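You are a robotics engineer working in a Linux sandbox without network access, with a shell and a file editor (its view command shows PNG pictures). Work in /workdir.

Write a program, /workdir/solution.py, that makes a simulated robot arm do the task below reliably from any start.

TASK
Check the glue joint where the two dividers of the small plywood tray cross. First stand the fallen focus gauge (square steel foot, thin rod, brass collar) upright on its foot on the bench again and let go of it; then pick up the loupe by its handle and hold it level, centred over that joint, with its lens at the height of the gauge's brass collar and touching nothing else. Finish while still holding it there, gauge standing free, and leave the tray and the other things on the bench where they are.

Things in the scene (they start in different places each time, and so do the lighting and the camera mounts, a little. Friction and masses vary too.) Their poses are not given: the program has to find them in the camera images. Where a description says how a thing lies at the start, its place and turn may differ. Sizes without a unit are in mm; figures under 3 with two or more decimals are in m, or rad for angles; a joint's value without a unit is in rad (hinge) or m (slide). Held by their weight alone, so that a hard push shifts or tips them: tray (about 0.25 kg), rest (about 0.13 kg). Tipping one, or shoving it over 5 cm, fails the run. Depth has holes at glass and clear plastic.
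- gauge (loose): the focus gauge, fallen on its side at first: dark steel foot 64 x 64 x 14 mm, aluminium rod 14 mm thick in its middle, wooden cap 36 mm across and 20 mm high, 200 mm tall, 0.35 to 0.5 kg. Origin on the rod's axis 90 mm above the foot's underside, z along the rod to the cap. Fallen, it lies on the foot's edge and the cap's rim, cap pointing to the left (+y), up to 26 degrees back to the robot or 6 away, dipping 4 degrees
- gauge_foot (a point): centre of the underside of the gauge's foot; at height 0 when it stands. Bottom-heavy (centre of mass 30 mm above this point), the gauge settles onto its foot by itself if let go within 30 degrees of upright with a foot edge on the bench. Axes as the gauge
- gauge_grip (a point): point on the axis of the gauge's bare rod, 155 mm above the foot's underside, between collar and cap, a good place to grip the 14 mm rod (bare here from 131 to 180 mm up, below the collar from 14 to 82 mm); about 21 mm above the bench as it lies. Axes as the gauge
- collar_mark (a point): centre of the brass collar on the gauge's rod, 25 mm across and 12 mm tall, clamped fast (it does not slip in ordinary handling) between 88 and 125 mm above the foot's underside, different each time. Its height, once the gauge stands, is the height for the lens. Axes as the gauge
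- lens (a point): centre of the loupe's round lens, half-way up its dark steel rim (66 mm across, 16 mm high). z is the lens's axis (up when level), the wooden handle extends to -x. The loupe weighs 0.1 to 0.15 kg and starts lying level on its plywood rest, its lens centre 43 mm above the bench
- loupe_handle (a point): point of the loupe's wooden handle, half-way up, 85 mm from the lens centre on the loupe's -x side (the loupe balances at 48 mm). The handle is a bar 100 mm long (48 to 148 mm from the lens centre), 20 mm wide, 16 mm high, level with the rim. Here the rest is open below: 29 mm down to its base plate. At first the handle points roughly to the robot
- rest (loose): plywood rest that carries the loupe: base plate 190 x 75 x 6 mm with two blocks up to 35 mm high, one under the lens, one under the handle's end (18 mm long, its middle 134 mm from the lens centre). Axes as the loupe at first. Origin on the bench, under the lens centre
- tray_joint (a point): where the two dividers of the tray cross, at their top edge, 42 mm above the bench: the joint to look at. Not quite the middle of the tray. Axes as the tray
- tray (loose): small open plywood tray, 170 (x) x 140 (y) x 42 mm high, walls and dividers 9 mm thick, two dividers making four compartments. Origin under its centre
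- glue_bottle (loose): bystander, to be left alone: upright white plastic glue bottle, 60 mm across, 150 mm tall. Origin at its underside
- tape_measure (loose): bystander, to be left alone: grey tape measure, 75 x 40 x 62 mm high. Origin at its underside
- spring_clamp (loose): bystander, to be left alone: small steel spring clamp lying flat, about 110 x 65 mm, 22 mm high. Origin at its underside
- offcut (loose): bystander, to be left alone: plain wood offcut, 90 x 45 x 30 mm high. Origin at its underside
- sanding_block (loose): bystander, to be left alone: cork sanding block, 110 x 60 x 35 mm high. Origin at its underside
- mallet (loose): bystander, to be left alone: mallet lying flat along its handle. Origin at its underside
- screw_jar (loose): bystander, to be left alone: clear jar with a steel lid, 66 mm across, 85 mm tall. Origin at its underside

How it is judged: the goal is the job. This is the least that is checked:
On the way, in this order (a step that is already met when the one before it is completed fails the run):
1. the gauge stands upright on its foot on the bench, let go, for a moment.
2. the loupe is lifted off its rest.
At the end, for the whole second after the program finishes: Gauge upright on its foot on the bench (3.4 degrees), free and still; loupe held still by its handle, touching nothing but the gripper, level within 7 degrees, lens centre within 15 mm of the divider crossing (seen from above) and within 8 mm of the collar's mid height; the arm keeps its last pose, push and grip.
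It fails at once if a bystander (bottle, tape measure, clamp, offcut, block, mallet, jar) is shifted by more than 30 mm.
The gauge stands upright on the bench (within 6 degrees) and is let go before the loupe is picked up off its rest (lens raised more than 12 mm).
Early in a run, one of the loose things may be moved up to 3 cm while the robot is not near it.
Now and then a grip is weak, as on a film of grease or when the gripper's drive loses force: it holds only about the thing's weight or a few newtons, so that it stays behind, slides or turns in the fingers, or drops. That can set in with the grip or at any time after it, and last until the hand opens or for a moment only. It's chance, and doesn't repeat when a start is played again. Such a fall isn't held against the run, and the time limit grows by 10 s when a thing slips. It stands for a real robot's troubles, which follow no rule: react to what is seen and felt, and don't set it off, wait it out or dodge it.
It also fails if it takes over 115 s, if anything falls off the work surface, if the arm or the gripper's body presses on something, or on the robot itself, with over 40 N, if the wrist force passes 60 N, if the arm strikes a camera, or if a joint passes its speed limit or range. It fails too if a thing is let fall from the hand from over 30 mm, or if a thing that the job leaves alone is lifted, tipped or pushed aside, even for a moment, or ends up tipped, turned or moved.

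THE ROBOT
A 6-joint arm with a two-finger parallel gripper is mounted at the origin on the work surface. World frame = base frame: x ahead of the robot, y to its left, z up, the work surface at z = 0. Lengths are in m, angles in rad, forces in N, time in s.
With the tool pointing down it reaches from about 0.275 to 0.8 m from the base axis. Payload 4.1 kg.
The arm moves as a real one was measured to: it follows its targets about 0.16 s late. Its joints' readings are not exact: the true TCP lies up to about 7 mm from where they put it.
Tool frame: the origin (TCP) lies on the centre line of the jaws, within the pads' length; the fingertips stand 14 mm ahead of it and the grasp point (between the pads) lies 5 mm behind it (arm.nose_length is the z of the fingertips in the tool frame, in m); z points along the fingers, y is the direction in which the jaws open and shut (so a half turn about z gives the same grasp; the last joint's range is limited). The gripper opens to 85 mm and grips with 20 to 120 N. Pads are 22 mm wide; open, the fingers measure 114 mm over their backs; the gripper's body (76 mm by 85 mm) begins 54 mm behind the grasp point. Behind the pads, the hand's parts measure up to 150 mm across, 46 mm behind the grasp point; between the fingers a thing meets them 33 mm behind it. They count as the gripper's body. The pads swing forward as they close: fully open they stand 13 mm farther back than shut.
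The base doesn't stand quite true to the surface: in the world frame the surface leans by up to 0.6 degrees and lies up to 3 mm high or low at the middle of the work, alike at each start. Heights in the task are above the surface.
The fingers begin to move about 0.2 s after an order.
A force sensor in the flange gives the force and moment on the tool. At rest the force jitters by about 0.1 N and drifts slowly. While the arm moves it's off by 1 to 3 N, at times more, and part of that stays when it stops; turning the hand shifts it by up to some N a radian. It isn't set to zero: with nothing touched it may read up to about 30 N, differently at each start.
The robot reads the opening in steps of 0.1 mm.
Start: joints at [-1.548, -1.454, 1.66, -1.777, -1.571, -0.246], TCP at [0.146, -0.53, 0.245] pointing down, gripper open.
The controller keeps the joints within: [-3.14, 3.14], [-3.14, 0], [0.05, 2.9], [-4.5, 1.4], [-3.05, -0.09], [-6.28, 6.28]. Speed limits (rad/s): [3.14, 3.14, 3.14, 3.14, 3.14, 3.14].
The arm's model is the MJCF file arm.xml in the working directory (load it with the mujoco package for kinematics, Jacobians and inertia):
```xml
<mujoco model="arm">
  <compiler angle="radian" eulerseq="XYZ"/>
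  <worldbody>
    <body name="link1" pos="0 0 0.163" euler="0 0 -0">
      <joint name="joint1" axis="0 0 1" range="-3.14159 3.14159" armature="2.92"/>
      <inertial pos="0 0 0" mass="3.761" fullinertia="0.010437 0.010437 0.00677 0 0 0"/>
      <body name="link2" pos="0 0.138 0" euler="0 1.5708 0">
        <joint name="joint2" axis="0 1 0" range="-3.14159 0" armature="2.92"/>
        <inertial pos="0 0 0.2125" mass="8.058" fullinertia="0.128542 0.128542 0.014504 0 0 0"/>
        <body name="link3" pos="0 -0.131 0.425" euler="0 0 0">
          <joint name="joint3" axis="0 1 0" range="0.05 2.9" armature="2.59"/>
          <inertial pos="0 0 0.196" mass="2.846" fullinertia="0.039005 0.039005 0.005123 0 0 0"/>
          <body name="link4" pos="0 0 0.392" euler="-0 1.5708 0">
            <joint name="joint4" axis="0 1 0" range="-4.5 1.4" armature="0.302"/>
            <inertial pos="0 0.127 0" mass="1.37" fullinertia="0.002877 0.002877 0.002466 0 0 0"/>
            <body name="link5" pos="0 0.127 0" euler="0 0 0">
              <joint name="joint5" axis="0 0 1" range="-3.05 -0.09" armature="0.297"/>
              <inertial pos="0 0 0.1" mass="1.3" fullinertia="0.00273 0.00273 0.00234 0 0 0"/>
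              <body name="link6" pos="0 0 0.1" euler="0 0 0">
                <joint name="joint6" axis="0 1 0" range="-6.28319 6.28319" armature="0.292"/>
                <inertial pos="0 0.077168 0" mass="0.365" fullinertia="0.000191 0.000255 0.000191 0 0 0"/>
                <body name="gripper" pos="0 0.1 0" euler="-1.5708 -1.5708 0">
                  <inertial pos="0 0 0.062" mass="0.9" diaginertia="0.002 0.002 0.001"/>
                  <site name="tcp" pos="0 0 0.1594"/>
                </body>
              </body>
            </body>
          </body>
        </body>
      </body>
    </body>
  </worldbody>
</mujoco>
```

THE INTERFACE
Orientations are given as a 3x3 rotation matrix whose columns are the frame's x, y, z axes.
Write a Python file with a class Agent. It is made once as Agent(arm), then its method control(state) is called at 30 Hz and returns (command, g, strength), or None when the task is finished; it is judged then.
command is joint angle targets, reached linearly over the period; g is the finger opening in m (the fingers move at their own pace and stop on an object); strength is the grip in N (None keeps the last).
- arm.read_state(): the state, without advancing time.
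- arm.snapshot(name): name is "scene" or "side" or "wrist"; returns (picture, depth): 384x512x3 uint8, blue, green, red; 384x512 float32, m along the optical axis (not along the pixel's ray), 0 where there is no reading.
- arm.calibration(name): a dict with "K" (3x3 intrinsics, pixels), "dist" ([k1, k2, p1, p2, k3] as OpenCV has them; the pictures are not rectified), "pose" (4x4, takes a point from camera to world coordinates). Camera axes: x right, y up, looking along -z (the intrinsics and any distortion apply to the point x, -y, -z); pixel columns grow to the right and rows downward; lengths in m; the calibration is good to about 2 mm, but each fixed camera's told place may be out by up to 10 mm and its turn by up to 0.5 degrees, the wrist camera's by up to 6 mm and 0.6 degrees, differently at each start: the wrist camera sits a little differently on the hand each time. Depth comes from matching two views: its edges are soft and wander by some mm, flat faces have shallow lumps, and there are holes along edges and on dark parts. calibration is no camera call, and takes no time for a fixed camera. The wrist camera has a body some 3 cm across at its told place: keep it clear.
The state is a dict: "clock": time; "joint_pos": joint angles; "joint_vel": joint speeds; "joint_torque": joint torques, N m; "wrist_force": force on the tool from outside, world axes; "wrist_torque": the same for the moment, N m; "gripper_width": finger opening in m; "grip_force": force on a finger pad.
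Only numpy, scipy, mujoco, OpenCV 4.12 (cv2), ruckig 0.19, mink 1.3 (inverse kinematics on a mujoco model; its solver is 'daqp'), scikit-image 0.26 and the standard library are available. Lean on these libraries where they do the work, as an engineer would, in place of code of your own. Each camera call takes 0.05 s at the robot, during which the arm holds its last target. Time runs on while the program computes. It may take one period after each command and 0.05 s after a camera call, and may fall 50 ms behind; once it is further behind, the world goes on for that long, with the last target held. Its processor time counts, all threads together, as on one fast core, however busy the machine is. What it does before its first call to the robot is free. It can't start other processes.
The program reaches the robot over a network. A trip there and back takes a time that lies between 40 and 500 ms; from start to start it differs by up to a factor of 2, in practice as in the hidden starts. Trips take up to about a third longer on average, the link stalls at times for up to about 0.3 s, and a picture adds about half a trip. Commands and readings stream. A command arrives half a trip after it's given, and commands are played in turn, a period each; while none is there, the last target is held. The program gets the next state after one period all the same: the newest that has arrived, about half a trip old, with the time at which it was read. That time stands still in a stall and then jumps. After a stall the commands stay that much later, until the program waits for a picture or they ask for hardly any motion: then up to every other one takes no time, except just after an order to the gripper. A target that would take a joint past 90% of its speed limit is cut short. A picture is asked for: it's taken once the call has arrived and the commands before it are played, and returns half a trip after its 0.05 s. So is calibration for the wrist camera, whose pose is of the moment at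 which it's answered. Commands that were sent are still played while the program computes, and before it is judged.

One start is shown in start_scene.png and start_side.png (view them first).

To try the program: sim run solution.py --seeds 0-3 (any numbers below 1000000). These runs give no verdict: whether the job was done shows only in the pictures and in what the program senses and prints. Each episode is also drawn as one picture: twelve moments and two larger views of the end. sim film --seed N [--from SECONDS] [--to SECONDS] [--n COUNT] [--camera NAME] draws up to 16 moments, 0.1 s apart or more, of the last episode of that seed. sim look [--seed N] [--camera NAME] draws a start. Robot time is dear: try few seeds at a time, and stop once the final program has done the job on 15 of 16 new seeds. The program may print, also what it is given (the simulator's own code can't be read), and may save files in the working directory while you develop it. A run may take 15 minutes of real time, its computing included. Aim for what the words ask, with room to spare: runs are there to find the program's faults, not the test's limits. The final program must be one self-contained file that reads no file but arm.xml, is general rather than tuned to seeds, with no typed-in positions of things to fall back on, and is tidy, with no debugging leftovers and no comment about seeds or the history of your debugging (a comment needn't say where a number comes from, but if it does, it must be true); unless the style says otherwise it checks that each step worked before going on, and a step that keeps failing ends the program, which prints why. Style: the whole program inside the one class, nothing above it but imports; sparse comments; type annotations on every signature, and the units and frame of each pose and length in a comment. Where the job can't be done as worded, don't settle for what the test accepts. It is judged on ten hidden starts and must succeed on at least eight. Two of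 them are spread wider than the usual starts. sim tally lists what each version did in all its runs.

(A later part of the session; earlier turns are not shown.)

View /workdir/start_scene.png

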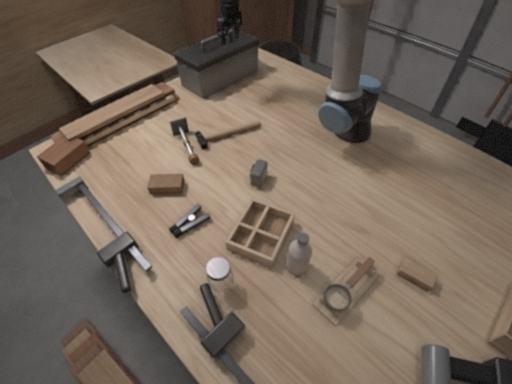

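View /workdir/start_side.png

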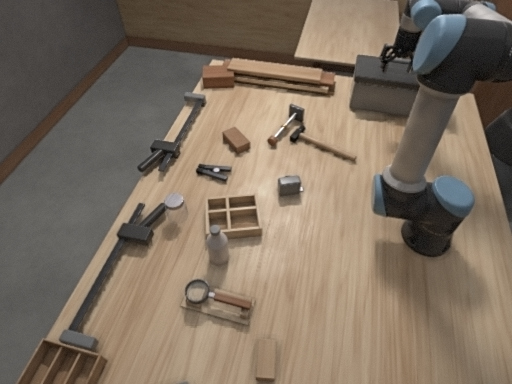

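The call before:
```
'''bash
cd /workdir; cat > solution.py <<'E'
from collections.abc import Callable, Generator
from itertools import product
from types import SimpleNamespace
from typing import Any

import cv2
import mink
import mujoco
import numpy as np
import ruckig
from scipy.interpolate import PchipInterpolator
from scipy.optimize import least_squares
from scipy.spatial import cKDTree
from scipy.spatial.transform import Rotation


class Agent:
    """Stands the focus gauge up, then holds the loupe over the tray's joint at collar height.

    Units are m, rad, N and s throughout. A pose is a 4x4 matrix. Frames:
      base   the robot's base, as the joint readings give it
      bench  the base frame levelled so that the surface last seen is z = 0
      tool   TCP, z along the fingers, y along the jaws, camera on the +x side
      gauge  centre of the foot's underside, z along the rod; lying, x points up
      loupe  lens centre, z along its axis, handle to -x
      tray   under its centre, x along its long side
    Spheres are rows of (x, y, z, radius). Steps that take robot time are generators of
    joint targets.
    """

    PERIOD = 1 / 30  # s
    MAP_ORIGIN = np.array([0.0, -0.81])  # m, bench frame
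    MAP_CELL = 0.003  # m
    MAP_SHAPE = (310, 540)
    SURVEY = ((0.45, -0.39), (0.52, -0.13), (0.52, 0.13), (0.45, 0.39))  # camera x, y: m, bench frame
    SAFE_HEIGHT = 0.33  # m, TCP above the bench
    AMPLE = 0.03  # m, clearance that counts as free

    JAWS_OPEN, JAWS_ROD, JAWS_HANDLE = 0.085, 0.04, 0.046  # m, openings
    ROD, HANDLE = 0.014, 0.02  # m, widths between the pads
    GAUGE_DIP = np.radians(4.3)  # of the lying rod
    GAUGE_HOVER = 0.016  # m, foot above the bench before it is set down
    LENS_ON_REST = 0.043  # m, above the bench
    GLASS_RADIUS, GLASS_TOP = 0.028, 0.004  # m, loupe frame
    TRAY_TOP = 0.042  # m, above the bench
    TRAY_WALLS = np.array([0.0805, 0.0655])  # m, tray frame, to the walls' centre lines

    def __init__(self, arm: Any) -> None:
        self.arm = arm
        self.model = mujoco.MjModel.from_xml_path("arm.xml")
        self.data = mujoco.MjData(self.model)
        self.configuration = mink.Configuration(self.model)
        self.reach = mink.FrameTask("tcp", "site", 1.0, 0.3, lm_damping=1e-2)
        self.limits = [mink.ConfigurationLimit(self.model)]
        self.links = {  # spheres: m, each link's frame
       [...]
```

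        hold, last, settled = route[-1].copy(), first, 0
        for _ in range(7):
            view = yield from self._look(False)
            now = self._fit_grip(view, last)
            if now is None or not self._close(now, first, 0.025, np.radians(12)):
                return False
            fitted = self._fit_tray(view, tray, cross)
            hold[:3, 3] = self._apply(tray if fitted is None else fitted, [*cross, height])
            if not self._close(self._hand() @ np.linalg.inv(now), hold, 0.002, np.radians(2.5)):
                settled = 0
                yield from self._move([hold @ now], 0.05, 0.4)
            elif self._close(now, last, 0.0025, np.radians(2)):
                settled += 1
            if settled == 2 and self._holding(self.HANDLE):
                return True
            last = now
        return False

    def _put_back(self, place: np.ndarray, grip: np.ndarray) -> Generator:
        """Lays the loupe where it was taken from. place: pose, bench frame. grip: tool pose, loupe frame."""
        for gap in (0.045, 0.02, 0.002):  # m, above the place
            seen = self._fit_grip((yield from self._look(False)), grip)
            if not self._holding(self.HANDLE):
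                return
            grip = grip if seen is None else seen
            target = self._pose((0, 0, gap)) @ place
            if np.linalg.norm((self._hand() @ np.linalg.inv(grip) - target)[:2, 3]) > 0.05:
                route = self._plan_carry(grip, target[:3, 3], target[:3, :3])
                yield from self._move(route @ grip, 0.16, 0.8, 15.0, self.HANDLE)
            else:
                yield from self._move([target @ grip], 0.05, 0.6, 8.0, self.HANDLE)

    # ---- Planning

    def _plan_gauge(self, gauge: np.ndarray, collar: float, keep_off: np.ndarray) -> SimpleNamespace:
        """Chooses a grip, a free spot and a way to it for the gauge (pose, bench frame)."""
        things = self._obstacles(gauge, self.gauge_body, 0.012)
        hand = self._hand_body(self.JAWS_ROD)
        grips = []
        for lean, roll in product(np.radians([30, 20, 10, 0]), np.radians([0, -12, 12, -24, 24])):
            grip = self._gauge_grip(collar, lean, roll)
            room = self._clearance(things, self._way_in(gauge @ grip), hand).min()
            if room > 0.002:
                grips.append((150 * (self.AMPLE - room) - 1.5 * lean + 3 * abs(roll), grip))
        grips = sorted(grips, key=self._cost)[:3]

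        middle = self._apply(gauge, [0, 0, 0.08])[:2]
        spots = middle + 0.02 * (np.indices((21, 21)).reshape(2, -1).T - 10)
        free = things.query(np.c_[spots, np.zeros(len(spots))], distance_upper_bound=0.1)[0]
        apart = np.linalg.norm(spots[:, None] - keep_off[:, :2], axis=2).min(axis=1)
        radius = np.linalg.norm(spots, axis=1)
        costs = (12 * np.linalg.norm(spots - middle, axis=1) + 60 * np.maximum(0.08 - free, 0)
                 + 25 * np.maximum(0.22 - apart, 0) + 20 * np.maximum(np.abs(radius - 0.53) - 0.13, 0))
        usable = np.flatnonzero((free > 0.052) & (apart > 0.14))
        usable = usable[np.argsort(costs[usable])]

        resting = self._clearance(things, gauge[None], self.gauge_body)[0]
        for batch in (usable[:8], usable[8:40:2], usable[40:200:8]):
            options = []
            for index, turn, hop in product(batch, np.radians([0, -30, 30, -60, 60, -90, 90]), (0.0, 0.06)):
                path = self._gauge_path(gauge, spots[index], turn, hop)
                room = self._clearance(things, path, self.gauge_body)
                if room[1] < min(resting - 0.003, 0.003) or room[2:].min() < min(resting, 0.006):
                    continue
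                cost = costs[index] + 0.5 * abs(turn) + 25 * hop + 100 * (self.AMPLE - room[2:].min())
                for grip_cost, grip in grips:
                    poses = np.concatenate([path @ grip, [self._pose((0, 0, -self.GAUGE_HOVER)) @ path[-1] @ grip]])
                    hand_room = self._clearance(things, poses[1:], hand).min()
                    if hand_room > 0.004:
                        plan = SimpleNamespace(grip=grip, spot=spots[index], turn=turn, hop=hop, poses=poses)
                        options.append((cost + grip_cost + 100 * (self.AMPLE - hand_room), plan))
            for _, plan in sorted(options, key=self._cost)[:60]:
                poses = [*self._way_in(plan.poses[0]), *plan.poses[1:], *self._way_out(plan.poses[-1])]
                if self._feasible(things, poses, self._seed(poses[0])):
                    return plan
        raise RuntimeError("no clear way to stand the gauge up")

    def _gauge_grip(self, collar: float, lean: float, roll: float) -> np.ndarray:
        """Tool pose (gauge frame) between collar and cap, the hand leaning toward the cap.

        The lean keeps the wrist well above the bench once the rod is upright.
        """
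        along = max(0.148, (collar + 0.006 + 0.176) / 2)  # m, gauge frame
        square = self._pose((0, 0, along), np.array([[0, 0, -1], [0, -1, 0], [-1, 0, 0]]))
        return self._turn("z", roll) @ square @ self._turn("y", lean) @ self._pose((0, 0, -0.002))

    def _gauge_path(self, gauge: np.ndarray, spot: np.ndarray, turn: float, hop: float) -> np.ndarray:
        """Gauge poses (bench frame) from lying to upright over spot (x, y: m, bench frame).

        The foot skims the bench, so that a slip does no harm, unless it must hop (m) over things.
        """
        part = np.linspace(0, 1, 11)
        rise = np.radians(5 + 85 * part)
        shift = np.clip((part - 0.2) / 0.6, 0, 1) if hop else np.minimum(part / 0.7, 1)
        gap = 0.006 + (self.GAUGE_HOVER - 0.006) * part + hop * np.minimum(1, 5 * np.minimum(part, 1 - part))
        heading = np.arctan2(gauge[1, 2], gauge[0, 2]) + np.pi + turn * part
        path = np.tile(np.eye(4), (len(part), 1, 1))
        path[:, :3, :3] = Rotation.from_euler("ZY", np.c_[heading, rise - np.pi / 2]).as_matrix()
        path[:, :2, 3] = gauge[:2, 3] + shift[:, None] * (spot - gauge[:2, 3])
        path[:, 2, 3] = gap + 0.032 * np.cos(rise) + max(gauge[2, 3] - 0.033, 0) * (1 - part)
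        return np.concatenate([gauge[None], path])

    def _plan_loupe_grip(self, loupe: np.ndarray) -> np.ndarray:
        """Tool pose (loupe frame) on the handle, near the balance point. loupe: pose, bench frame."""
        things = self._obstacles(loupe, self.loupe_body, 0.008)
        hand = self._hand_body(self.JAWS_HANDLE)
        sink = 0.002 if self._on_rest(loupe) else -0.009  # m, TCP below the handle's middle
        options = []
        for back, lean in product((0.067, 0.078, 0.09), np.radians([0, 15, 30, -15])):
            grip = self._pose((-back, 0, -sink)) @ self._turn("x", np.pi) @ self._turn("y", lean)
            grip[2, 3] += 0.011 * abs(np.sin(lean))
            room = min(self._clearance(things, self._way_in(loupe @ grip), hand).min(), 0.012)
            if room > -0.004:
                options.append((20 * back + abs(lean) - 150 * room, grip))
        for _, grip in sorted(options, key=self._cost):
            poses = self._way_in(loupe @ grip)
            if self._feasible(things, poses, self._seed(poses[0])):
                return grip
        raise RuntimeError("no clear way to grip the loupe")

    def _plan_carry(self, grip: np.ndarray, goal: np.ndarray, facing: np.ndarray | None = None) -> np.ndarray:
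        """Loupe poses (bench frame) to goal (m, bench frame), as low as is clear.

        grip: tool pose, loupe frame. facing: final rotation, bench frame; level in any heading if None.
        """
        things = self._obstacles()
        start = self._hand() @ np.linalg.inv(grip)
        hand = self._hand_body(self.HANDLE)
        body = np.vstack([self.loupe_body, np.c_[self._apply(grip, hand[:, :3]), hand[:, 3]]])
        heading, outward = np.arctan2(start[1, 0], start[0, 0]), np.arctan2(goal[1], goal[0])
        ends = [facing]
        if facing is None:
            ends = [self._turn("z", a)[:3, :3] for a in (heading, *(outward + np.radians(np.arange(-90, 91, 30))))]
        side = np.cross(goal - start[:3, 3], [0, 0, 1])
        side /= max(np.linalg.norm(side), 1e-6)
        options = []
        for end, lift, swerve in product(ends, (0, 0.03, 0.06, 0.1, 0.16), (0, -0.07, 0.07)):
            cruise = max(goal[2], start[2, 3], 0.095) + lift
            up = self._pose((*start[:2, 3], cruise), start[:3, :3])
            across = self._between(up, self._pose((*goal[:2], cruise), end), 12)
            across[:, :3, 3] += swerve * np.sin(np.linspace(0, np.pi, 13)[1:, None]) * side
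            route = np.concatenate([[up], across, self._between(across[-1], self._pose(goal, end), 3)])
            room = self._clearance(things, route, body)
            turn = Rotation.from_matrix(start[:3, :3].T @ end).magnitude()
            cost = 200 * (2 * self.AMPLE - room.min() - room[-1]) + 15 * lift + 8 * abs(swerve) + 0.5 * turn
            if room.min() > 0.003:
                options.append((cost, route))
        for _, route in sorted(options, key=self._cost)[:40]:
            if self._feasible(things, route @ grip, self.q):
                return route
        raise RuntimeError("no clear way to carry the loupe")

    def _lookout(self, grasp: np.ndarray) -> np.ndarray:
        """Tool pose from which a grasp is checked and begun; both in the bench frame."""
        return grasp @ self._pose((0.02, 0, -0.13))

    def _way_in(self, grasp: np.ndarray) -> np.ndarray:
        """Tool poses (bench frame) from the lookout down to the grasp."""
        return np.array([self._lookout(grasp)] + [grasp @ self._pose((0, 0, -back)) for back in (0.07, 0.04, 0.02, 0)])

    def _way_out(self, hand: np.ndarray) -> list[np.ndarray]:
        """Tool poses (bench frame) that back away from the gauge and then rise above it."""
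        back = hand @ self._pose((0, 0, -0.09))
        return [hand @ self._pose((0, 0, -0.045)), back, self._pose((*back[:2, 3], self.SAFE_HEIGHT), back[:3, :3])]

    def _on_rest(self, loupe: np.ndarray) -> bool:
        """loupe: pose, bench frame."""
        return bool(abs(loupe[2, 3] - self.LENS_ON_REST) < 0.005 and loupe[2, 2] > np.cos(np.radians(5)))

    @staticmethod
    def _cost(option: tuple[float, Any]) -> float:
        return option[0]

    # ---- Collisions

    def _hand_body(self, opening: float) -> np.ndarray:
        """Spheres (m, tool frame) around the fingers, their linkage, the body and the camera."""
        half = opening / 2
        side = np.array([[0, half + 0.002, 0.002, 0.011], [0, half + 0.005, -0.02, 0.014],
                         [0, half + 0.014, -0.042, 0.019], [0, 0.044 + 0.3 * half, -0.062, 0.02],
                         [0, 0.044, -0.09, 0.02], [0.018, 0.02, -0.08, 0.024], [-0.018, 0.02, -0.08, 0.024]])
        return np.vstack([side, side * [1, -1, 1, 1], self._chain((0, 0, -0.105), (0, 0, -0.16), 0.046, 3),
                          [[*self.mount[:3, 3], 0.027]]])

    def _footprint(self, pose: np.ndarray, body: np.ndarray, margin: float) -> np.ndarray:
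        """Map cells under a body (spheres, own frame) at pose (bench frame), plus margin (m)."""
        mask = np.zeros(self.MAP_SHAPE, np.uint8)
        for (row, column), radius in zip(self._index(self._apply(pose, body[:, :3])).T, body[:, 3]):
            cv2.circle(mask, (int(column), int(row)), round((radius + margin) / self.MAP_CELL), 1, -1)
        return mask > 0

    def _erase(self, pose: np.ndarray, body: np.ndarray, margin: float) -> None:
        """Takes a body (spheres, own frame) at pose (bench frame) off the map. margin: m."""
        self.heights[self._footprint(pose, body, margin)] = 0

    def _obstacles(self, pose: np.ndarray | None = None, body: np.ndarray | None = None,
                   margin: float = 0.0) -> cKDTree:
        """The map as columns of points (m, bench frame), less the body at pose (bench frame)."""
        heights = self.heights if pose is None else np.where(self._footprint(pose, body, margin), 0, self.heights)
        heights = cv2.medianBlur(heights.astype(np.float32), 3)
        lowest = cv2.erode(heights, np.ones((3, 3)))
        layers = [np.c_[self.cells[heights > 0], heights[heights > 0]]]
        for z in np.arange(0, heights.max(), 0.008):
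            wall = self.cells[(heights > z) & (lowest <= z)]
            layers.append(np.c_[wall, np.full(len(wall), z)])
        return cKDTree(np.vstack(layers), balanced_tree=False)

    def _gaps(self, things: cKDTree, centres: np.ndarray, radii: np.ndarray) -> np.ndarray:
        """Distance (m, at most AMPLE) from each sphere (m, bench frame) to the mapped things."""
        gaps = np.empty(centres.shape[:-1])
        for radius in np.unique(radii):
            alike = radii == radius
            gaps[..., alike] = things.query(centres[..., alike, :], eps=0.05,
                                            distance_upper_bound=radius + self.AMPLE)[0] - radius
        gaps = np.where(centres[..., 2] < self.heights[tuple(self._index(centres))] - 0.03, -radii, gaps) \
            if radii.max() > 0.03 else gaps
        return np.minimum(gaps, self.AMPLE)

    def _clearance(self, things: cKDTree, poses: np.ndarray, body: np.ndarray) -> np.ndarray:
        """Clearance (m) of a body (spheres, own frame) at each pose (bench frame)."""
        centres = body[:, :3] @ poses[:, :3, :3].transpose(0, 2, 1) + poses[:, None, :3, 3]
        return self._gaps(things, centres, body[:, 3]).min(axis=1)

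    def _arm_clearance(self, things: cKDTree, joints: np.ndarray) -> float:
        """Least distance (m) from the arm to the things, the bench and the hand, over a joint path."""
        hand = self._hand_body(self.opening)
        radii = np.concatenate([spheres[:, 3] for spheres in self.links.values()])
        inner = sum(len(self.links[name]) for name in ("link1", "link2", "link3"))
        shoulder = len(self.links["link1"]) + 2
        arms, least = [], self.AMPLE
        for q in joints:
            fingers = self._apply(self._fk(q), hand[:, :3])
            arm = np.vstack([spheres[:, :3] @ self.data.body(name).xmat.reshape(3, 3).T + self.data.body(name).xpos
                             for name, spheres in self.links.items()])
            apart = np.linalg.norm(arm[:inner, None] - fingers, axis=2) - radii[:inner, None] - hand[:, 3]
            least = min(least, apart.min(), (arm[:, 2] - radii)[shoulder:].min())
            arms.append(arm[shoulder:])
        return min(least, self._gaps(things, np.array(arms), radii[shoulder:]).min())

    def _feasible(self, things: cKDTree, poses: list[np.ndarray] | np.ndarray, q: np.ndarray) -> bool:
        """Whether the arm can run through the tool poses (bench frame) from joints q with room to spare."""
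        joints = self._solve(poses, q)
        if joints is None:
            return False
        bent = joints[:, 2].min() > 0.45 and np.abs(joints[:, 4] + np.pi / 2).max() < 1.25
        smooth = np.abs(np.diff(joints, axis=0)).max() < 0.8
        return bent and smooth and self._arm_clearance(things, joints) > 0.012

    # ---- Looking

    def _first_survey(self) -> Generator:
        """Maps the bench and corrects the camera's mount. Returns the views."""
        self.lens = self.arm.calibration("wrist")
        self.mount = np.linalg.inv(self._fk(self.q)) @ self.lens["pose"]  # camera pose, tool frame
        columns, rows = np.meshgrid(np.arange(512.0), np.arange(384.0))
        self.rays = self._rays(np.dstack([columns, rows]))
        shots = [(*self.arm.snapshot("wrist"), self.q)]
        for place in self.SURVEY:
            target = self._ik(self._over(place, 0.55, 0.0), self.q)
            yield from self._follow(np.linspace(self.q, target, 6), 0.7, 1.3)
            yield from self._wait(0.3)
            shots.append((*self.arm.snapshot("wrist"), self.q))
        self._calibrate(shots)
        return [self._view(*shot, True) for shot in shots]

    def _survey(self) -> Generator:
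        views = []
        for place in self.SURVEY[::-1] if self._hand()[1, 3] > 0 else self.SURVEY:
            views.append((yield from self._look_down(place, 0.55, 0.0)))
        return views

    def _calibrate(self, shots: list[tuple[np.ndarray, np.ndarray, np.ndarray]]) -> None:
        """Finds the camera's place on the hand from the corners of the open fingertips."""
        grey = np.median([cv2.cvtColor(shot[0], cv2.COLOR_BGR2GRAY) for shot in shots], axis=0)
        close = np.mean([(shot[1] > 0) & (shot[1] < 0.17) for shot in shots], axis=0) > 0.5
        hand = cv2.dilate(close.astype(np.uint8), np.ones((15, 15))) > 0
        dark = hand & (grey < 0.65 * np.median(grey[~hand]))
        corners = []
        for inward in (1, -1):
            half = dark[:, ::inward][:, :256].astype(np.uint8)
            _, labels, stats, _ = cv2.connectedComponentsWithStats(half)
            finger = labels == 1 + stats[1:, cv2.CC_STAT_AREA].argmax()
            top = np.flatnonzero(finger.sum(axis=1) >= 3)[0]
            rows = np.arange(top + 4, top + 24)
            edge = np.polyval(np.polyfit(rows, 255.5 - finger[rows, ::-1].argmax(axis=1), 1), top - 0.5)
            corners.append([edge if inward == 1 else 511 - edge, top - 0.5])
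        rays = self._rays(np.array(corners)) @ self.mount[:3, :3].T
        half_open = self.state["gripper_width"] / 2
        tips = [[0.0095, y, self.arm.nose_length - 0.013] for y in (-half_open, half_open)]  # m, tool frame
        system = np.c_[np.tile(np.eye(3), (2, 1)), np.r_[rays[0], 0, 0, 0], np.r_[0, 0, 0, rays[1]]]
        place = np.linalg.lstsq(system, np.ravel(tips), rcond=None)[0][:3]
        if np.linalg.norm(place - self.mount[:3, 3]) < 0.01:
            self.mount[:3, 3] = place
        else:
            print("The fingertips are unclear in the pictures: keeping the camera's told place")

    def _over(self, place: Any, height: float, heading: float) -> np.ndarray:
        """Tool pose that puts the camera at height (m) straight over place (m); all in the bench frame."""
        return self._pose((*place[:2], height)) @ self._turn("z", heading - np.pi / 2) @ np.linalg.inv(self.mount)

    def _look_down(self, place: Any, height: float, heading: float) -> Generator:
        """Returns a view from height (m) over place (m, bench frame), or as near to it as the arm reaches."""
        for scale in (1.0, 0.92, 1.1, 0.84, 1.2, 0.76, 1.35):
            pose = self._over(scale * np.asarray(place), height, heading)
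            if self._feasible(self._obstacles(), [pose, pose], self._seed(pose)):
                yield from self._travel(pose)
                return (yield from self._look())
        raise RuntimeError("cannot reach a place to look from")

    def _look(self, remember: bool = True) -> Generator:
        yield from self._wait(0.3)
        view = self._view(*self.arm.snapshot("wrist"), self.q, remember)
        self.state = self.arm.read_state()
        return view

    def _view(self, picture: np.ndarray, depth: np.ndarray, q: np.ndarray, remember: bool) -> SimpleNamespace:
        """Levels the bench frame on a picture. Its camera pose and points (m) are in that frame."""
        local = self.rays * depth[..., None]
        tool = self._apply(self.mount, local)
        hand = (depth > 0) & ((tool[..., 2] < -0.03) | ((tool[..., 2] < 0.02) & (np.abs(tool[..., 0]) < 0.025)))
        valid = (depth > 0) & (cv2.dilate(hand.astype(np.uint8), np.ones((15, 15))) == 0)
        farthest = cv2.dilate(depth, np.ones((3, 3)))
        nearest = cv2.erode(np.where(depth > 0, depth, 9).astype(np.float32), np.ones((3, 3)))
        valid &= farthest - nearest < 0.03 * depth

        camera = self._fk(q) @ self.mount
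        sample = self._apply(camera, local[::4, ::4][valid[::4, ::4]])
        sample = sample[cv2.dilate(self.heights, np.ones((9, 9)))[tuple(self._index(sample))] == 0]
        terms, plane = np.c_[sample[:, :2], np.ones(len(sample))], np.zeros(3)
        for band in (0.02, 0.008, 0.004, 0.003):  # m
            flat = np.abs(sample[:, 2] - terms @ plane) < band
            plane = np.linalg.lstsq(terms[flat], sample[flat, 2], rcond=None)[0]
        if flat.sum() > 800 and np.abs(plane[:2]).max() < 0.04:
            centre = sample[flat].mean(axis=0)
            tilt = Rotation.from_rotvec([plane[1], -plane[0], 0]).as_matrix()
            self.level = self._pose(centre, tilt) @ self._pose(centre * [-1, -1, 0])

        camera = np.linalg.inv(self.level) @ camera
        cloud = self._apply(camera, local)
        view = SimpleNamespace(picture=picture, depth=depth, camera=camera, cloud=cloud, points=cloud[valid])
        if remember:
            self._update_map(view, valid, cv2.erode(nearest, np.ones((3, 3))))
        return view

    def _update_map(self, view: SimpleNamespace, valid: np.ndarray, nearest: np.ndarray) -> None:
        """Clears what the view sees through and adds what it sees. nearest: local least depth, m."""
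        rows, columns = np.nonzero(self.heights)
        pixels, ranges = self._project(view, np.c_[self.cells[rows, columns], self.heights[rows, columns]])
        u, v = np.clip(pixels.round(), 0, [511, 383]).astype(int).T
        inside = (u > 0) & (u < 511) & (v > 0) & (v < 383) & (ranges > 0.05)
        gone = inside & (view.depth[v, u] > 0) & (nearest[v, u] > ranges + 0.005)
        self.heights[rows[gone], columns[gone]] = 0
        raised = (valid & (view.cloud[..., 2] > 0.0045)).astype(np.uint8)
        points = view.cloud[cv2.morphologyEx(raised, cv2.MORPH_OPEN, np.ones((3, 3))) > 0]
        within = (points[:, :2] > self.cells[0, 0]).all(axis=1) & (points[:, :2] < self.cells[-1, -1]).all(axis=1)
        points = points[within & (points[:, 2] < 0.26) & (np.linalg.norm(points[:, :2], axis=1) > 0.22)]
        np.maximum.at(self.heights, tuple(self._index(points)), points[:, 2])

    def _index(self, points: np.ndarray) -> np.ndarray:
        """Map rows and columns of points (m, bench frame)."""
        index = np.rint((points[..., :2] - self.MAP_ORIGIN) / self.MAP_CELL).astype(int)
        return np.moveaxis(np.clip(index, 0, np.array(self.MAP_SHAPE) - 1), -1, 0)

    def _rays(self, pixels: np.ndarray) -> np.ndarray:
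        """Rays (camera frame) of unit depth through pixels."""
        flat = cv2.undistortPoints(pixels.reshape(-1, 1, 2).astype(float), self.lens["K"], self.lens["dist"])[:, 0]
        return np.c_[flat * [1, -1], -np.ones(len(flat))].reshape(*pixels.shape[:-1], 3)

    def _project(self, view: SimpleNamespace, points: np.ndarray) -> tuple[np.ndarray, np.ndarray]:
        """Pixels and depths (m) of points (m, bench frame)."""
        local = self._apply(np.linalg.inv(view.camera), points) * [1, -1, -1]
        if len(local) == 0:
            return np.zeros((0, 2)), np.zeros(0)
        pixels = cv2.projectPoints(local, np.zeros(3), np.zeros(3), self.lens["K"], self.lens["dist"])[0]
        return np.nan_to_num(pixels[:, 0]), local[:, 2]

    # ---- Finding things

    def _match(self, anchors: np.ndarray, headings: np.ndarray,
               parts: list[tuple[Any, Any, Any]]) -> tuple[float, np.ndarray]:
        """Best score (0 to 1) and pose (bench frame) of a pattern in the map.

        anchors: x, y to try (m, bench frame). Each part: points (x, y: m, pattern's frame) and the
        least and greatest height (m) expected there.
        """
        best = (0.0, np.eye(4))
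        for heading in headings if len(anchors) else ():
            turn = self._turn("z", heading)
            score, alive = np.ones(len(anchors)), anchors
            for points, low, high in parts:
                found = self.heights[tuple(self._index(alive[:, None] + np.array(points) @ turn[:2, :2].T))]
                score = score * ((found >= low) & (found <= high)).mean(axis=1)
                alive, score = alive[score > best[0]], score[score > best[0]]
            if len(score):
                best = (score.max(), self._pose((*alive[score.argmax()], 0)) @ turn)
        return best

    def _match_gauge(self) -> np.ndarray | None:
        """Rough pose (bench frame) of the lying gauge. The pattern starts at the foot's top edge."""
        across, along = np.linspace(-0.024, 0.024, 7), np.linspace(0.03, 0.155, 10)
        parts = [(list(product([0], across)), 0.052, 0.076),
                 (list(product(along, [0])), 0.022, 0.05),
                 (list(product([0.175, 0.185], [-0.009, 0, 0.009])), 0.025, 0.046),
                 (list(product([-0.021, 0.021], across)), 0, 0.05),
                 (list(product(along, [-0.021, 0.021])), 0, 0.02)]
        anchors = self.cells[(self.heights > 0.054) & (self.heights < 0.074)]
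        score, pose = self._match(anchors, np.radians(np.arange(0, 360, 3)), parts)
        if score < 0.35:
            return None
        lying = self._pose((-0.009, 0, 0.033)) @ self._turn("z", np.pi) @ self._turn("y", -np.pi / 2 - self.GAUGE_DIP)
        return pose @ lying

    def _match_tray(self) -> np.ndarray | None:
        """Rough pose (bench frame) of the tray. The pattern starts at a corner."""
        length, width = 2 * self.TRAY_WALLS
        xs, ys = np.linspace(0.02, length - 0.02, 8), np.linspace(0.02, width - 0.02, 7)
        parts = [(list(product(xs, [0, width])), 0.034, 0.05),
                 (list(product([0, length], ys)), 0.034, 0.05),
                 (list(product([0.025, length - 0.025], [0.025, width - 0.025])) + [(length / 4, width / 4)], 0, 0.03)]
        anchors = self.cells[np.abs(self.heights - self.TRAY_TOP) < 0.006]
        score, pose = self._match(anchors, np.radians(np.arange(-90, 90, 2)), parts)
        return pose @ self._pose((*self.TRAY_WALLS, 0)) if score > 0.35 else None

    def _match_loupe(self, views: list[SimpleNamespace]) -> np.ndarray | None:
        """Pose (bench frame) of the loupe: a round hole in the depth with a bar beside it."""
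        along = np.linspace(0.055, 0.135, 9)
        options = []
        for view in views:
            for outline in self._holes(view):
                (u, v), axes, _ = cv2.fitEllipse(outline)
                ring = np.zeros(view.depth.shape, np.uint8)
                cv2.polylines(ring, [outline], True, 1, 5)
                rim = view.depth[(ring > 0) & (view.depth > 0)]
                if len(rim) < 20:
                    continue
                distance = np.percentile(rim, 40)
                if abs(max(axes) / 2 * distance / self.lens["K"][0, 0] - self.GLASS_RADIUS) > 0.007:
                    continue
                top = self._apply(view.camera, self._rays(np.array([u, v])) * distance)
                for pitch in np.radians([0, -8, 8, -16, 16, -24, 24, -32, 32]):
                    xs, zs = -along * np.cos(pitch), top[2] + along * np.sin(pitch)
                    parts = [(list(product(xs, [-0.004, 0.004])), np.repeat(zs, 2) - 0.006, np.repeat(zs, 2) + 0.009),
                             (list(product(xs, [-0.02, 0.02])), 0, np.repeat(zs, 2) - 0.008)]
                    score, pose = self._match(top[None, :2], np.radians(np.arange(0, 360, 3)), parts)
                    pose = pose @ self._pose((0, 0, top[2] - 0.006)) @ self._turn("y", pitch)
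                    if score > 0.35:
                        options.append((0.2 * abs(pitch) - score, (view, pose)))
        for _, (view, pose) in sorted(options, key=self._cost)[:3]:
            loupe = self._fit_loupe(view, pose, range(6), np.eye(3))
            if loupe is not None and self._on_rest(loupe):
                flat = self._pose((*loupe[:2, 3], self.LENS_ON_REST)) @ self._turn("z", np.arctan2(loupe[1, 0], loupe[0, 0]))
                loupe = self._fit_loupe(view, flat, (0, 1, 5), np.eye(3))
            if loupe is not None:
                return loupe
        return None

    @staticmethod
    def _holes(view: SimpleNamespace) -> list[np.ndarray]:
        """Pixel outlines of the large, solid holes in the depth."""
        disc = cv2.getStructuringElement(cv2.MORPH_ELLIPSE, (13, 13))
        holes = cv2.morphologyEx((view.depth == 0).astype(np.uint8), cv2.MORPH_OPEN, disc)
        outlines = cv2.findContours(holes, cv2.RETR_EXTERNAL, cv2.CHAIN_APPROX_NONE)[0]
        return [outline for outline in outlines if cv2.contourArea(outline) > 350]

    def _refine(self, misfit: Callable[[np.ndarray], np.ndarray], pose: np.ndarray, free: Any,
                axes: np.ndarray) -> np.ndarray:
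        """Moves pose (bench frame) to minimise misfit (m). free: indices of shifts and turns along axes."""
        def moved(values: np.ndarray) -> np.ndarray:
            step = np.zeros(6)
            step[list(free)] = values
            turn = Rotation.from_rotvec(axes @ step[3:] * 10).as_matrix()
            return self._pose(pose[:3, 3] + axes @ step[:3], turn @ pose[:3, :3])

        def residuals(values: np.ndarray) -> np.ndarray:
            return misfit(np.linalg.inv(moved(values)))

        return moved(least_squares(residuals, np.zeros(len(free)), loss="cauchy", f_scale=0.0015,
                                   x_scale=0.003, ftol=1e-4, max_nfev=25).x)

    def _near(self, view: SimpleNamespace, pose: np.ndarray, shape: Callable[[np.ndarray], np.ndarray],
              margin: float) -> np.ndarray:
        """The view's points (m, bench frame) within margin (m) of a shape at pose (bench frame)."""
        points = view.points[view.points[:, 2] > 0.007]
        points = points[np.abs(shape(self._apply(np.linalg.inv(pose), points))) < margin]
        return points[::1 + len(points) // 1500]

    @staticmethod
    def _solid(*excess: np.ndarray) -> np.ndarray:
        """Signed distance (m) to a box or cylinder, given how far points lie past each of its bounds."""
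        excess = np.array(excess)
        return np.linalg.norm(np.maximum(excess, 0), axis=0) + np.minimum(excess.max(axis=0), 0)

    def _gauge_shape(self, points: np.ndarray) -> np.ndarray:
        """Signed distance (m) of points (gauge frame) to the foot, rod and cap."""
        x, y, z = points.T
        radius = np.hypot(x, y)
        return np.min([self._solid(abs(x) - 0.032, abs(y) - 0.032, abs(z - 0.007) - 0.007),
                       self._solid(radius - 0.007, abs(z - 0.1) - 0.09),
                       self._solid(radius - 0.018, abs(z - 0.19) - 0.01)], axis=0)

    def _loupe_shape(self, points: np.ndarray) -> np.ndarray:
        """Signed distance (m) of points (loupe frame) to the rim and handle."""
        x, y, z = points.T
        return np.minimum(self._solid(abs(np.hypot(x, y) - 0.0305) - 0.0025, abs(z) - 0.008),
                          self._solid(abs(x + 0.098) - 0.05, abs(y) - 0.01, abs(z) - 0.008))

    def _fit_gauge(self, view: SimpleNamespace, gauge: np.ndarray | None) -> np.ndarray | None:
        """Refines the lying gauge's pose (bench frame); None if the view doesn't bear it out."""
        def misfit(inverse: np.ndarray) -> np.ndarray:
            return self._gauge_shape(self._apply(inverse, points))

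        if gauge is None:
            return None
        for margin in (0.012, 0.005):  # m
            points = self._near(view, gauge, self._gauge_shape, margin)
            if len(points) < 300:
                return None
            gauge = self._refine(misfit, gauge, (0, 1, 5), np.eye(3))
        return gauge if np.median(np.abs(misfit(np.linalg.inv(gauge)))) < 0.002 else None

    def _measure_collar(self, view: SimpleNamespace, gauge: np.ndarray) -> float | None:
        """The collar's place on the rod (m, gauge frame), by its colour. gauge: pose, bench frame."""
        along = np.arange(0.07, 0.143, 0.0005)
        strip = np.array(list(product(along, [0.0097], np.linspace(-0.004, 0.004, 9))))[:, [1, 2, 0]]
        pixels = self._project(view, self._apply(gauge, strip))[0].reshape(len(along), -1, 2).astype(np.float32)
        blue, _, red = cv2.remap(view.picture, pixels, None, cv2.INTER_LINEAR).mean(axis=1).T
        yellow = (red - blue) / (red + blue + 20)
        yellow -= np.median(yellow)
        band = np.convolve(yellow, np.ones(25) / 25, "same")
        peak = band.argmax()
        if band[peak] < 0.06:
            return None
        brass = (yellow > band[peak] / 2) & (np.abs(along - along[peak]) < 0.011)
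        collar = float(along[brass].mean())
        return collar if 0.083 < collar < 0.13 else None

    def _find_cross(self, view: SimpleNamespace, tray: np.ndarray) -> np.ndarray:
        """Where the dividers cross (x, y: m, tray frame). tray: pose, bench frame."""
        top = view.points[np.abs(view.points[:, 2] - self.TRAY_TOP) < 0.004]
        top = self._apply(np.linalg.inv(tray), top)[:, :2]
        top = top[(np.abs(top) < self.TRAY_WALLS - 0.014).all(axis=1)]
        cross = np.zeros(2)
        for axis, values in enumerate(top.T if len(top) else ()):
            places = np.arange(-0.05, 0.05, 0.001)
            peak = places[(np.abs(values - places[:, None]) < 0.005).sum(axis=1).argmax()]
            cross[axis] = np.median(values[np.abs(values - peak) < 0.009])
        return cross

    def _fit_tray(self, view: SimpleNamespace, tray: np.ndarray, cross: np.ndarray) -> np.ndarray | None:
        """Refines the tray's pose (bench frame) on its top edges. cross: m, tray frame."""
        lines = np.array([-self.TRAY_WALLS, cross, self.TRAY_WALLS])

        def misfit(inverse: np.ndarray) -> np.ndarray:
            off = np.abs(self._apply(inverse, points)[:, None, :2] - lines).min(axis=(1, 2))
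            return np.maximum(off - 0.003, 0)

        points = view.points[np.abs(view.points[:, 2] - self.TRAY_TOP) < 0.004]
        local = self._apply(np.linalg.inv(tray), points)[:, :2]
        inside = (np.abs(local) < self.TRAY_WALLS + 0.014).all(axis=1)
        if (np.abs(local[inside, None] - lines) < 0.008).any(axis=1).sum(axis=0).min() < 600:
            return None
        points = points[inside][::1 + inside.sum() // 1500]
        tray = self._refine(misfit, tray, (0, 1, 5), np.eye(3))
        return tray if np.mean(misfit(np.linalg.inv(tray)) < 0.004) > 0.8 else None

    def _fit_loupe(self, view: SimpleNamespace, loupe: np.ndarray, free: Any, axes: np.ndarray) -> np.ndarray | None:
        """Refines the loupe's pose (bench frame) on its surface and on the outline of its glass."""
        def outline_misfit(inverse: np.ndarray) -> np.ndarray:
            camera = inverse @ view.camera
            rays = outline @ camera[:3, :3].T
            hits = camera[:2, 3] + rays[:, :2] * (self.GLASS_TOP - camera[2, 3]) / rays[:, 2:]
            return np.linalg.norm(hits, axis=1) - self.GLASS_RADIUS

        def misfit(inverse: np.ndarray) -> np.ndarray:
            return np.r_[self._loupe_shape(self._apply(inverse, points)), np.tile(outline_misfit(inverse), 3)]

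        centre = self._project(view, loupe[None, :3, 3])[0][0]
        holes = [(-cv2.pointPolygonTest(hole, tuple(centre), True), hole[:, 0]) for hole in self._holes(view)]
        if not holes:
            return None
        pixels = min(holes, key=self._cost)[1]
        pixels = pixels[((pixels > 1) & (pixels < [510, 382])).all(axis=1)]
        outline = self.rays[pixels[:, 1], pixels[:, 0]]
        for margin in (0.012, 0.005):  # m
            points = self._near(view, loupe, self._loupe_shape, margin)
            if len(points) < 100 or len(outline) < 30:
                return None
            loupe = self._refine(misfit, loupe, free, axes)
        inverse = np.linalg.inv(loupe)
        good = np.median(np.abs(outline_misfit(inverse))) < 0.002 and np.median(np.abs(misfit(inverse))) < 0.002
        return loupe if good else None

    def _fit_grip(self, view: SimpleNamespace, grip: np.ndarray) -> np.ndarray | None:
        """Tool pose (loupe frame) as the loupe now sits in the fingers; grip is the last one known."""
        hand = self._hand()
        for droop in np.radians([0, 15, 30, 45, -15]) if self._holding(self.HANDLE) else ():
            guess = hand @ self._turn("y", -droop) @ np.linalg.inv(grip)
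            loupe = self._fit_loupe(view, guess, (0, 1, 2, 4), hand[:3, :3])
            if loupe is not None:
                return np.linalg.inv(loupe) @ hand
        return None

    # ---- Moving

    def _grasp(self, grasp: np.ndarray, width: float, force: float) -> Generator:
        """Whether the fingers closed on something of this width (m). grasp: tool pose, bench frame."""
        way = self._way_in(grasp)
        if not ((yield from self._move(way[1:-1], 0.15, guard=12.0))
                and (yield from self._move(way[-1:], 0.04, guard=8.0))):
            return False
        self.opening, self.strength = 0.0, 20.0
        for _ in range(75):
            yield self.q
            if self.state["gripper_width"] < width + 0.003:
                break
        self.strength = force
        yield from self._wait(0.7)
        return self._holding(width)

    def _release(self, opening: float) -> Generator:
        """opening: m."""
        self.opening = opening
        for _ in range(90):
            yield self.q
            if self.state["gripper_width"] > opening - 0.004:
                return
        raise RuntimeError("the gripper does not open")

    def _holding(self, width: float) -> bool:
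        """width: m."""
        return abs(self.state["gripper_width"] - width) < 0.005

    def _wait(self, seconds: float) -> Generator:
        for _ in range(round(seconds / self.PERIOD)):
            yield self.q

    def _travel(self, goal: np.ndarray) -> Generator:
        """Moves the empty hand to a tool pose (bench frame), over the things if they are in the way."""
        things, hand = self._obstacles(), self._hand_body(self.JAWS_OPEN)
        target = self._ik(goal, self._seed(goal))
        if target is None:
            raise RuntimeError("a pose is out of reach")
        options = []
        for height in (0.0, 0.25, self.SAFE_HEIGHT, 0.42):  # m, least for the TCP between the ends
            stops = [self._ik(self._pose((*pose[:2, 3], max(pose[2, 3], height)), pose[:3, :3]), q)
                     for pose, q in ((self._hand(), self.q), (goal, target))]
            if any(stop is None for stop in stops):
                continue
            joints = np.vstack([np.linspace(self.q, stops[0], 4), np.linspace(*stops, 20), np.linspace(stops[1], target, 4)])
            room = self._clearance(things, np.array([self._fk(q) for q in joints]), hand)
            least = min(room.min(), self._arm_clearance(things, joints))
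            options.append((-least, joints))
            if least > min(room[0], room[-1], 0.025) - 0.002:
                break
        shortfall, joints = min(options, key=self._cost)
        if shortfall > 0.01:
            raise RuntimeError("no clear way to move the hand")
        yield from self._follow(joints, 0.5, 1.4)

    def _move(self, poses: list[np.ndarray] | np.ndarray, speed: float, rate: float = 1.0,
              guard: float = 25.0, held: float | None = None) -> Generator:
        """Runs the tool in straight lines through poses (bench frame). See _follow."""
        steps = []
        for start, end in zip([self._hand(), *poses], poses):
            steps.extend(self._between(start, end, 1 + int(np.linalg.norm((end - start)[:3, 3]) / 0.03)))
        joints = self._solve(steps, self.q)
        if joints is None:
            raise RuntimeError("a path is out of reach")
        return (yield from self._follow(np.vstack([self.q, joints]), speed, rate, guard, held))

    def _follow(self, joints: np.ndarray, speed: float, rate: float, guard: float = 30.0,
                held: float | None = None) -> Generator:
        """Runs a joint path at no more than speed (m/s, TCP) and rate (rad/s). Returns whether it got through.

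        It brakes if the wrist force changes by guard (N) or a thing of width held (m) leaves the fingers.
        """
        places = np.array([self._fk(q)[:3, 3] for q in joints])
        spans = np.maximum(np.linalg.norm(np.diff(places, axis=0), axis=1) / speed,
                           np.abs(np.diff(joints, axis=0)).max(axis=1) / rate)
        moves = spans > 2e-3
        if not moves.any():
            return True
        path = PchipInterpolator(np.r_[0, np.cumsum(spans[moves])], joints[np.r_[True, moves]])
        timer, now, step = ruckig.Ruckig(1, self.PERIOD), ruckig.InputParameter(1), ruckig.OutputParameter(1)
        now.current_position, now.target_position = [0.0], [path.x[-1]]
        now.max_velocity, now.max_acceleration, now.max_jerk = [1.0], [2.5], [15.0]
        unloaded, through, result = np.array(self.state["wrist_force"]), True, ruckig.Result.Working
        while result == ruckig.Result.Working:
            result = timer.update(now, step)
            step.pass_to_input(now)
            self.q = path(np.clip(step.new_position[0], 0, path.x[-1]))
            yield self.q
            pushed = np.linalg.norm(self.state["wrist_force"] - unloaded) > guard
            if through and (pushed or (held is not None and not self._holding(held))):
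                through = False
                now.control_interface = ruckig.ControlInterface.Velocity
                now.max_acceleration, now.max_jerk = [8.0], [120.0]
        return through

    # ---- Kinematics and geometry

    def _fk(self, q: np.ndarray) -> np.ndarray:
        """Tool pose in the base frame."""
        self.data.qpos[:] = q
        mujoco.mj_kinematics(self.model, self.data)
        return self._pose(self.data.site("tcp").xpos, self.data.site("tcp").xmat.reshape(3, 3))

    def _hand(self) -> np.ndarray:
        """Commanded tool pose in the bench frame."""
        return np.linalg.inv(self.level) @ self._fk(self.q)

    def _ik(self, pose: np.ndarray, q: np.ndarray) -> np.ndarray | None:
        """Joints near q for a tool pose (bench frame), or None."""
        self.configuration.update(q)
        self.reach.set_target(mink.SE3.from_matrix(self.level @ pose))
        for _ in range(30):
            step = mink.solve_ik(self.configuration, [self.reach], 1.0, "daqp", 1e-6, limits=self.limits)
            self.configuration.integrate_inplace(step / max(1.0, 2 * np.abs(step).max()), 1.0)
            if np.abs(self.reach.compute_error(self.configuration)).max() < 5e-5:
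                return self.configuration.q
        return None

    def _solve(self, poses: list[np.ndarray] | np.ndarray, q: np.ndarray) -> np.ndarray | None:
        """Joint path from q through tool poses (bench frame), or None."""
        joints = []
        for pose in poses:
            q = self._ik(pose, q)
            if q is None:
                return None
            joints.append(q)
        return np.array(joints)

    @staticmethod
    def _seed(pose: np.ndarray) -> np.ndarray:
        """Elbow-up, hand-down joints facing a tool pose (bench frame)."""
        base = np.arctan2(pose[1, 3], pose[0, 3]) - 0.28
        twist = (base - np.arctan2(pose[1, 0], pose[0, 0]) + np.pi) % (2 * np.pi) - np.pi
        return np.array([base, -1.55, 1.75, -1.77, -np.pi / 2, twist])

    @staticmethod
    def _pose(place: Any, rotation: np.ndarray | None = None) -> np.ndarray:
        """place: m, in the same frame as the pose."""
        pose = np.eye(4)
        pose[:3, 3] = place
        if rotation is not None:
            pose[:3, :3] = rotation
        return pose

    def _turn(self, axis: str, angle: float) -> np.ndarray:
        return self._pose((0, 0, 0), Rotation.from_euler(axis, angle).as_matrix())

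    @staticmethod
    def _apply(pose: np.ndarray, points: Any) -> np.ndarray:
        """Takes points (m) from the pose's own frame to the frame it is given in."""
        return np.asarray(points) @ pose[:3, :3].T + pose[:3, 3]

    @staticmethod
    def _between(start: np.ndarray, end: np.ndarray, count: int) -> np.ndarray:
        """Evenly spaced poses after start, up to end; all in one frame."""
        part = np.linspace(0, 1, count + 1)[1:, None]
        turn = Rotation.from_matrix(end[:3, :3] @ start[:3, :3].T).as_rotvec()
        poses = np.tile(np.eye(4), (count, 1, 1))
        poses[:, :3, :3] = Rotation.from_rotvec(part * turn).as_matrix() @ start[:3, :3]
        poses[:, :3, 3] = start[:3, 3] + part * (end - start)[:3, 3]
        return poses

    @staticmethod
    def _close(one: np.ndarray, other: np.ndarray, distance: float, angle: float) -> bool:
        """Whether two poses in one frame agree within distance (m) and angle."""
        turn = Rotation.from_matrix(one[:3, :3].T @ other[:3, :3]).magnitude()
        return bool(np.linalg.norm((one - other)[:3, 3]) < distance and turn < angle)

    @staticmethod
    def _chain(start: Any, end: Any, radius: float, count: int) -> np.ndarray:
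        """Spheres along a line; m, in the frame of its ends."""
        return np.c_[np.linspace(start, end, count), np.full(count, radius)]
E
cat > dev/off.py <<'E'
from util import *
import sys,glob,time,types
sys.path.insert(0,'/workdir')
from solution import Agent
def load(f):
    out,log=pickle.load(open(f,'rb'))
    a=Agent(types.SimpleNamespace(nose_length=.014));a.state=out[0][3];a.q=out[0][4]
    a.lens=out[0][2];a.mount=np.linalg.inv(a._fk(a.q))@a.lens['pose']
    c,r=np.meshgrid(np.arange(512.),np.arange(384.));a.rays=a._rays(np.dstack([c,r]))
    shots=[(o[0],o[1],o[4]) for o in out];m=a.mount[:3,3].copy();a._calibrate(shots);print('mount',a.mount[:3,3]-m)
    a.q=out[-1][4]
    return a,shots
def T(name,f,*x):
    t=time.process_time();r=f(*x);print(f'  [{name} {time.process_time()-t:.2f}s]');return r
if __name__=='__main__':
  ims=[]
  for f in sorted(glob.glob('data/sv*.pkl')):
    a,shots=load(f)
    views=T('views',lambda:[a._view(*s,True) for s in shots])
    g=T('g',a._match_gauge);tr=T('t',a._match_tray);l=T('l',a._match_loupe,views)
    im=cm(a.heights,0,.1)
    for P,b in ((g,a.gauge_body),(l,a.loupe_body),(tr,np.array([[.08,.065,0,.005],[-.08,.065,0,.005],[.08,-.065,0,.005],[-.08,-.065,0,.005]]))):
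        print(None if P is None else P[:3,3])
        if P is not None:
            for r,c in a._index(a._apply(P,b[:,:3])).T: cv2.circle(im,(int(c),int(r)),1,(255,255,255),-1)
    for v in views[1:]:
        gf=a._fit_gauge(v,g)
        if gf is not None: print('gauge',gf[:3,3],gf[:3,2],a._measure_collar(v,gf))
        if tr is not None:
            cr=a._find_cross(v,tr);tf=a._fit_tray(v,tr,cr)
            if tf is not None: print('tray',a._find_cross(v,tf),a._apply(tf,[*a._find_cross(v,tf),0]))
        lf=a._fit_loupe(v,l,range(6),np.eye(3))
        if lf is not None: print('loupe',lf[:3,3],lf[:3,2])
    ko=np.array([tr[:3,3] if tr is not None else [.6,0,0],l[:3,3],a._apply(l,[-.11,0,0])])
    p=T('plan',a._plan_gauge,g,.11,ko);print(p.spot,np.degrees(p.turn),p.hop,p.grip[:3,2])
    r,c=a._index(p.spot);cv2.circle(im,(int(c),int(r)),14,(255,255,255))
    print(T('lg',a._plan_loupe_grip,l)[:3,2:].T)
    ims.append(up(im))
  cv2.imwrite('pics/a.png',np.vstack([np.hstack(ims[:2]),np.hstack(ims[2:])]))
E
OMP_NUM_THREADS=1 python3 dev/off.py
```

```text
mount [ 0.0045 -0.0008 -0.0005]
  [views 1.40s]
  [g 0.08s]
  [t 0.13s]
  [l 0.48s]
[0.6404 0.1891 0.033 ]
[ 0.5891 -0.2308  0.043 ]
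[0.592  0.0351 0.    ]
tray [ 0.0148 -0.0131] [0.6077 0.0192 0.    ]
loupe [ 0.5894 -0.2307  0.0419] [0.0128 0.0174 0.9998]
gauge [0.647  0.1935 0.033 ] [-0.187   0.9795 -0.075 ] 0.12200000000000007
tray [ 0.0144 -0.0115] [0.6049 0.0204 0.    ]
loupe [ 0.5857 -0.2318  0.0416] [-0.0017 -0.0382  0.9993]
gauge [0.6467 0.1923 0.033 ] [-0.2045  0.976  -0.075 ] 0.12450000000000007
tray [ 0.0126 -0.0106] [0.602 0.023 0.   ]
  [plan 0.32s]
[0.6079 0.2679] 0.0 0.0 [-0.866  0.    -0.5  ]
  [lg 0.03s]
[[ 0.    -0.    -1.   ]
 [-0.067  0.    -0.002]]
mount [0.0022 0.0042 0.0012]
  [views 1.70s]
  [g 0.07s]
  [t 0.13s]
  [l 0.46s]
[0.5873 0.0938 0.033 ]
[ 0.5334 -0.2224  0.043 ]
[ 0.5511 -0.0452  0.    ]
tray [ 0.0141 -0.0123] [ 0.5685 -0.0537  0.    ]
loupe [ 0.5335 -0.2222  0.0419] [ 0.0108 -0.0146  0.9998]
gauge [0.5935 0.0944 0.033 ] [ 0.3628  0.9289 -0.075 ] 0.09275000000000004
tray [ 0.0136 -0.0127] [ 0.5672 -0.0549  0.    ]
loupe [ 0.5322 -0.2249  0.0423] [ 0.0077 -0.0599  0.9982]
gauge [0.5936 0.0916 0.033 ] [ 0.3553  0.9318 -0.075 ] 0.09350000000000003
tray [ 0.0131 -0.0125] [ 0.5669 -0.0548  0.    ]
  [plan 0.37s]
[0.6198 0.1667] 0.0 0.0 [-0.8997  0.4006 -0.1736]
  [lg 0.03s]
[[ 0.    -0.    -1.   ]
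 [-0.067  0.    -0.002]]
mount [-0.0006 -0.0002  0.0028]
  [views 1.37s]
  [g 0.07s]
  [t 0.13s]
  [l 0.61s]
[0.5031 0.27   0.033 ]
[ 0.532  -0.2326  0.043 ]
[ 0.6792 -0.0119  0.    ]
tray [ 0.0138 -0.0131] [ 0.6881 -0.0296  0.    ]
loupe [ 0.5321 -0.2326  0.042 ] [0.0066 0.0063 1.    ]
gauge [0.5074 0.2742 0.033 ] [ 0.0777  0.9942 -0.075 ] None
tray [ 0.0117 -0.0124] [ 0.6858 -0.0281  0.    ]
loupe [ 0.5305 -0.233   0.0418] [-0.0062 -0.067   0.9977]
gauge [0.5058 0.2746 0.033 ] [ 0.0536  0.9957 -0.075 ] 0.09750000000000003
tray [ 0.0112 -0.0122] [ 0.6849 -0.027   0.    ]
  [plan 0.37s]
[0.5114 0.3494] 0.0 0.0 [-0.866  0.    -0.5  ]
  [lg 0.03s]
[[ 0.    -0.    -1.   ]
 [-0.067  0.    -0.002]]
mount [-0.0011  0.     -0.0049]
  [views 1.12s]
  [g 0.08s]
  [t 0.13s]
  [l 0.84s]
[0.4978 0.2406 0.033 ]
[ 0.6143 -0.3292  0.043 ]
[0.5569 0.1115 0.    ]
loupe [ 0.6144 -0.3292  0.042 ] [ 0.004  -0.0162  0.9999]
gauge [0.5037 0.2424 0.033 ] [ 0.3103  0.9477 -0.075 ] None
tray [ 0.014  -0.0127] [0.5739 0.1017 0.    ]
loupe [ 0.6135 -0.3315  0.0423] [-0.0161 -0.0549  0.9984]
gauge [0.5049 0.2404 0.033 ] [ 0.3072  0.9487 -0.075 ] 0.12425000000000007
tray [ 0.0147 -0.0122] [0.5747 0.1033 0.    ]
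  [plan 0.40s]
[0.5264 0.3351] 0.0 0.0 [-0.866  0.    -0.5  ]
  [lg 0.04s]
[[ 0.    -0.    -1.   ]
 [-0.067  0.    -0.002]]
```

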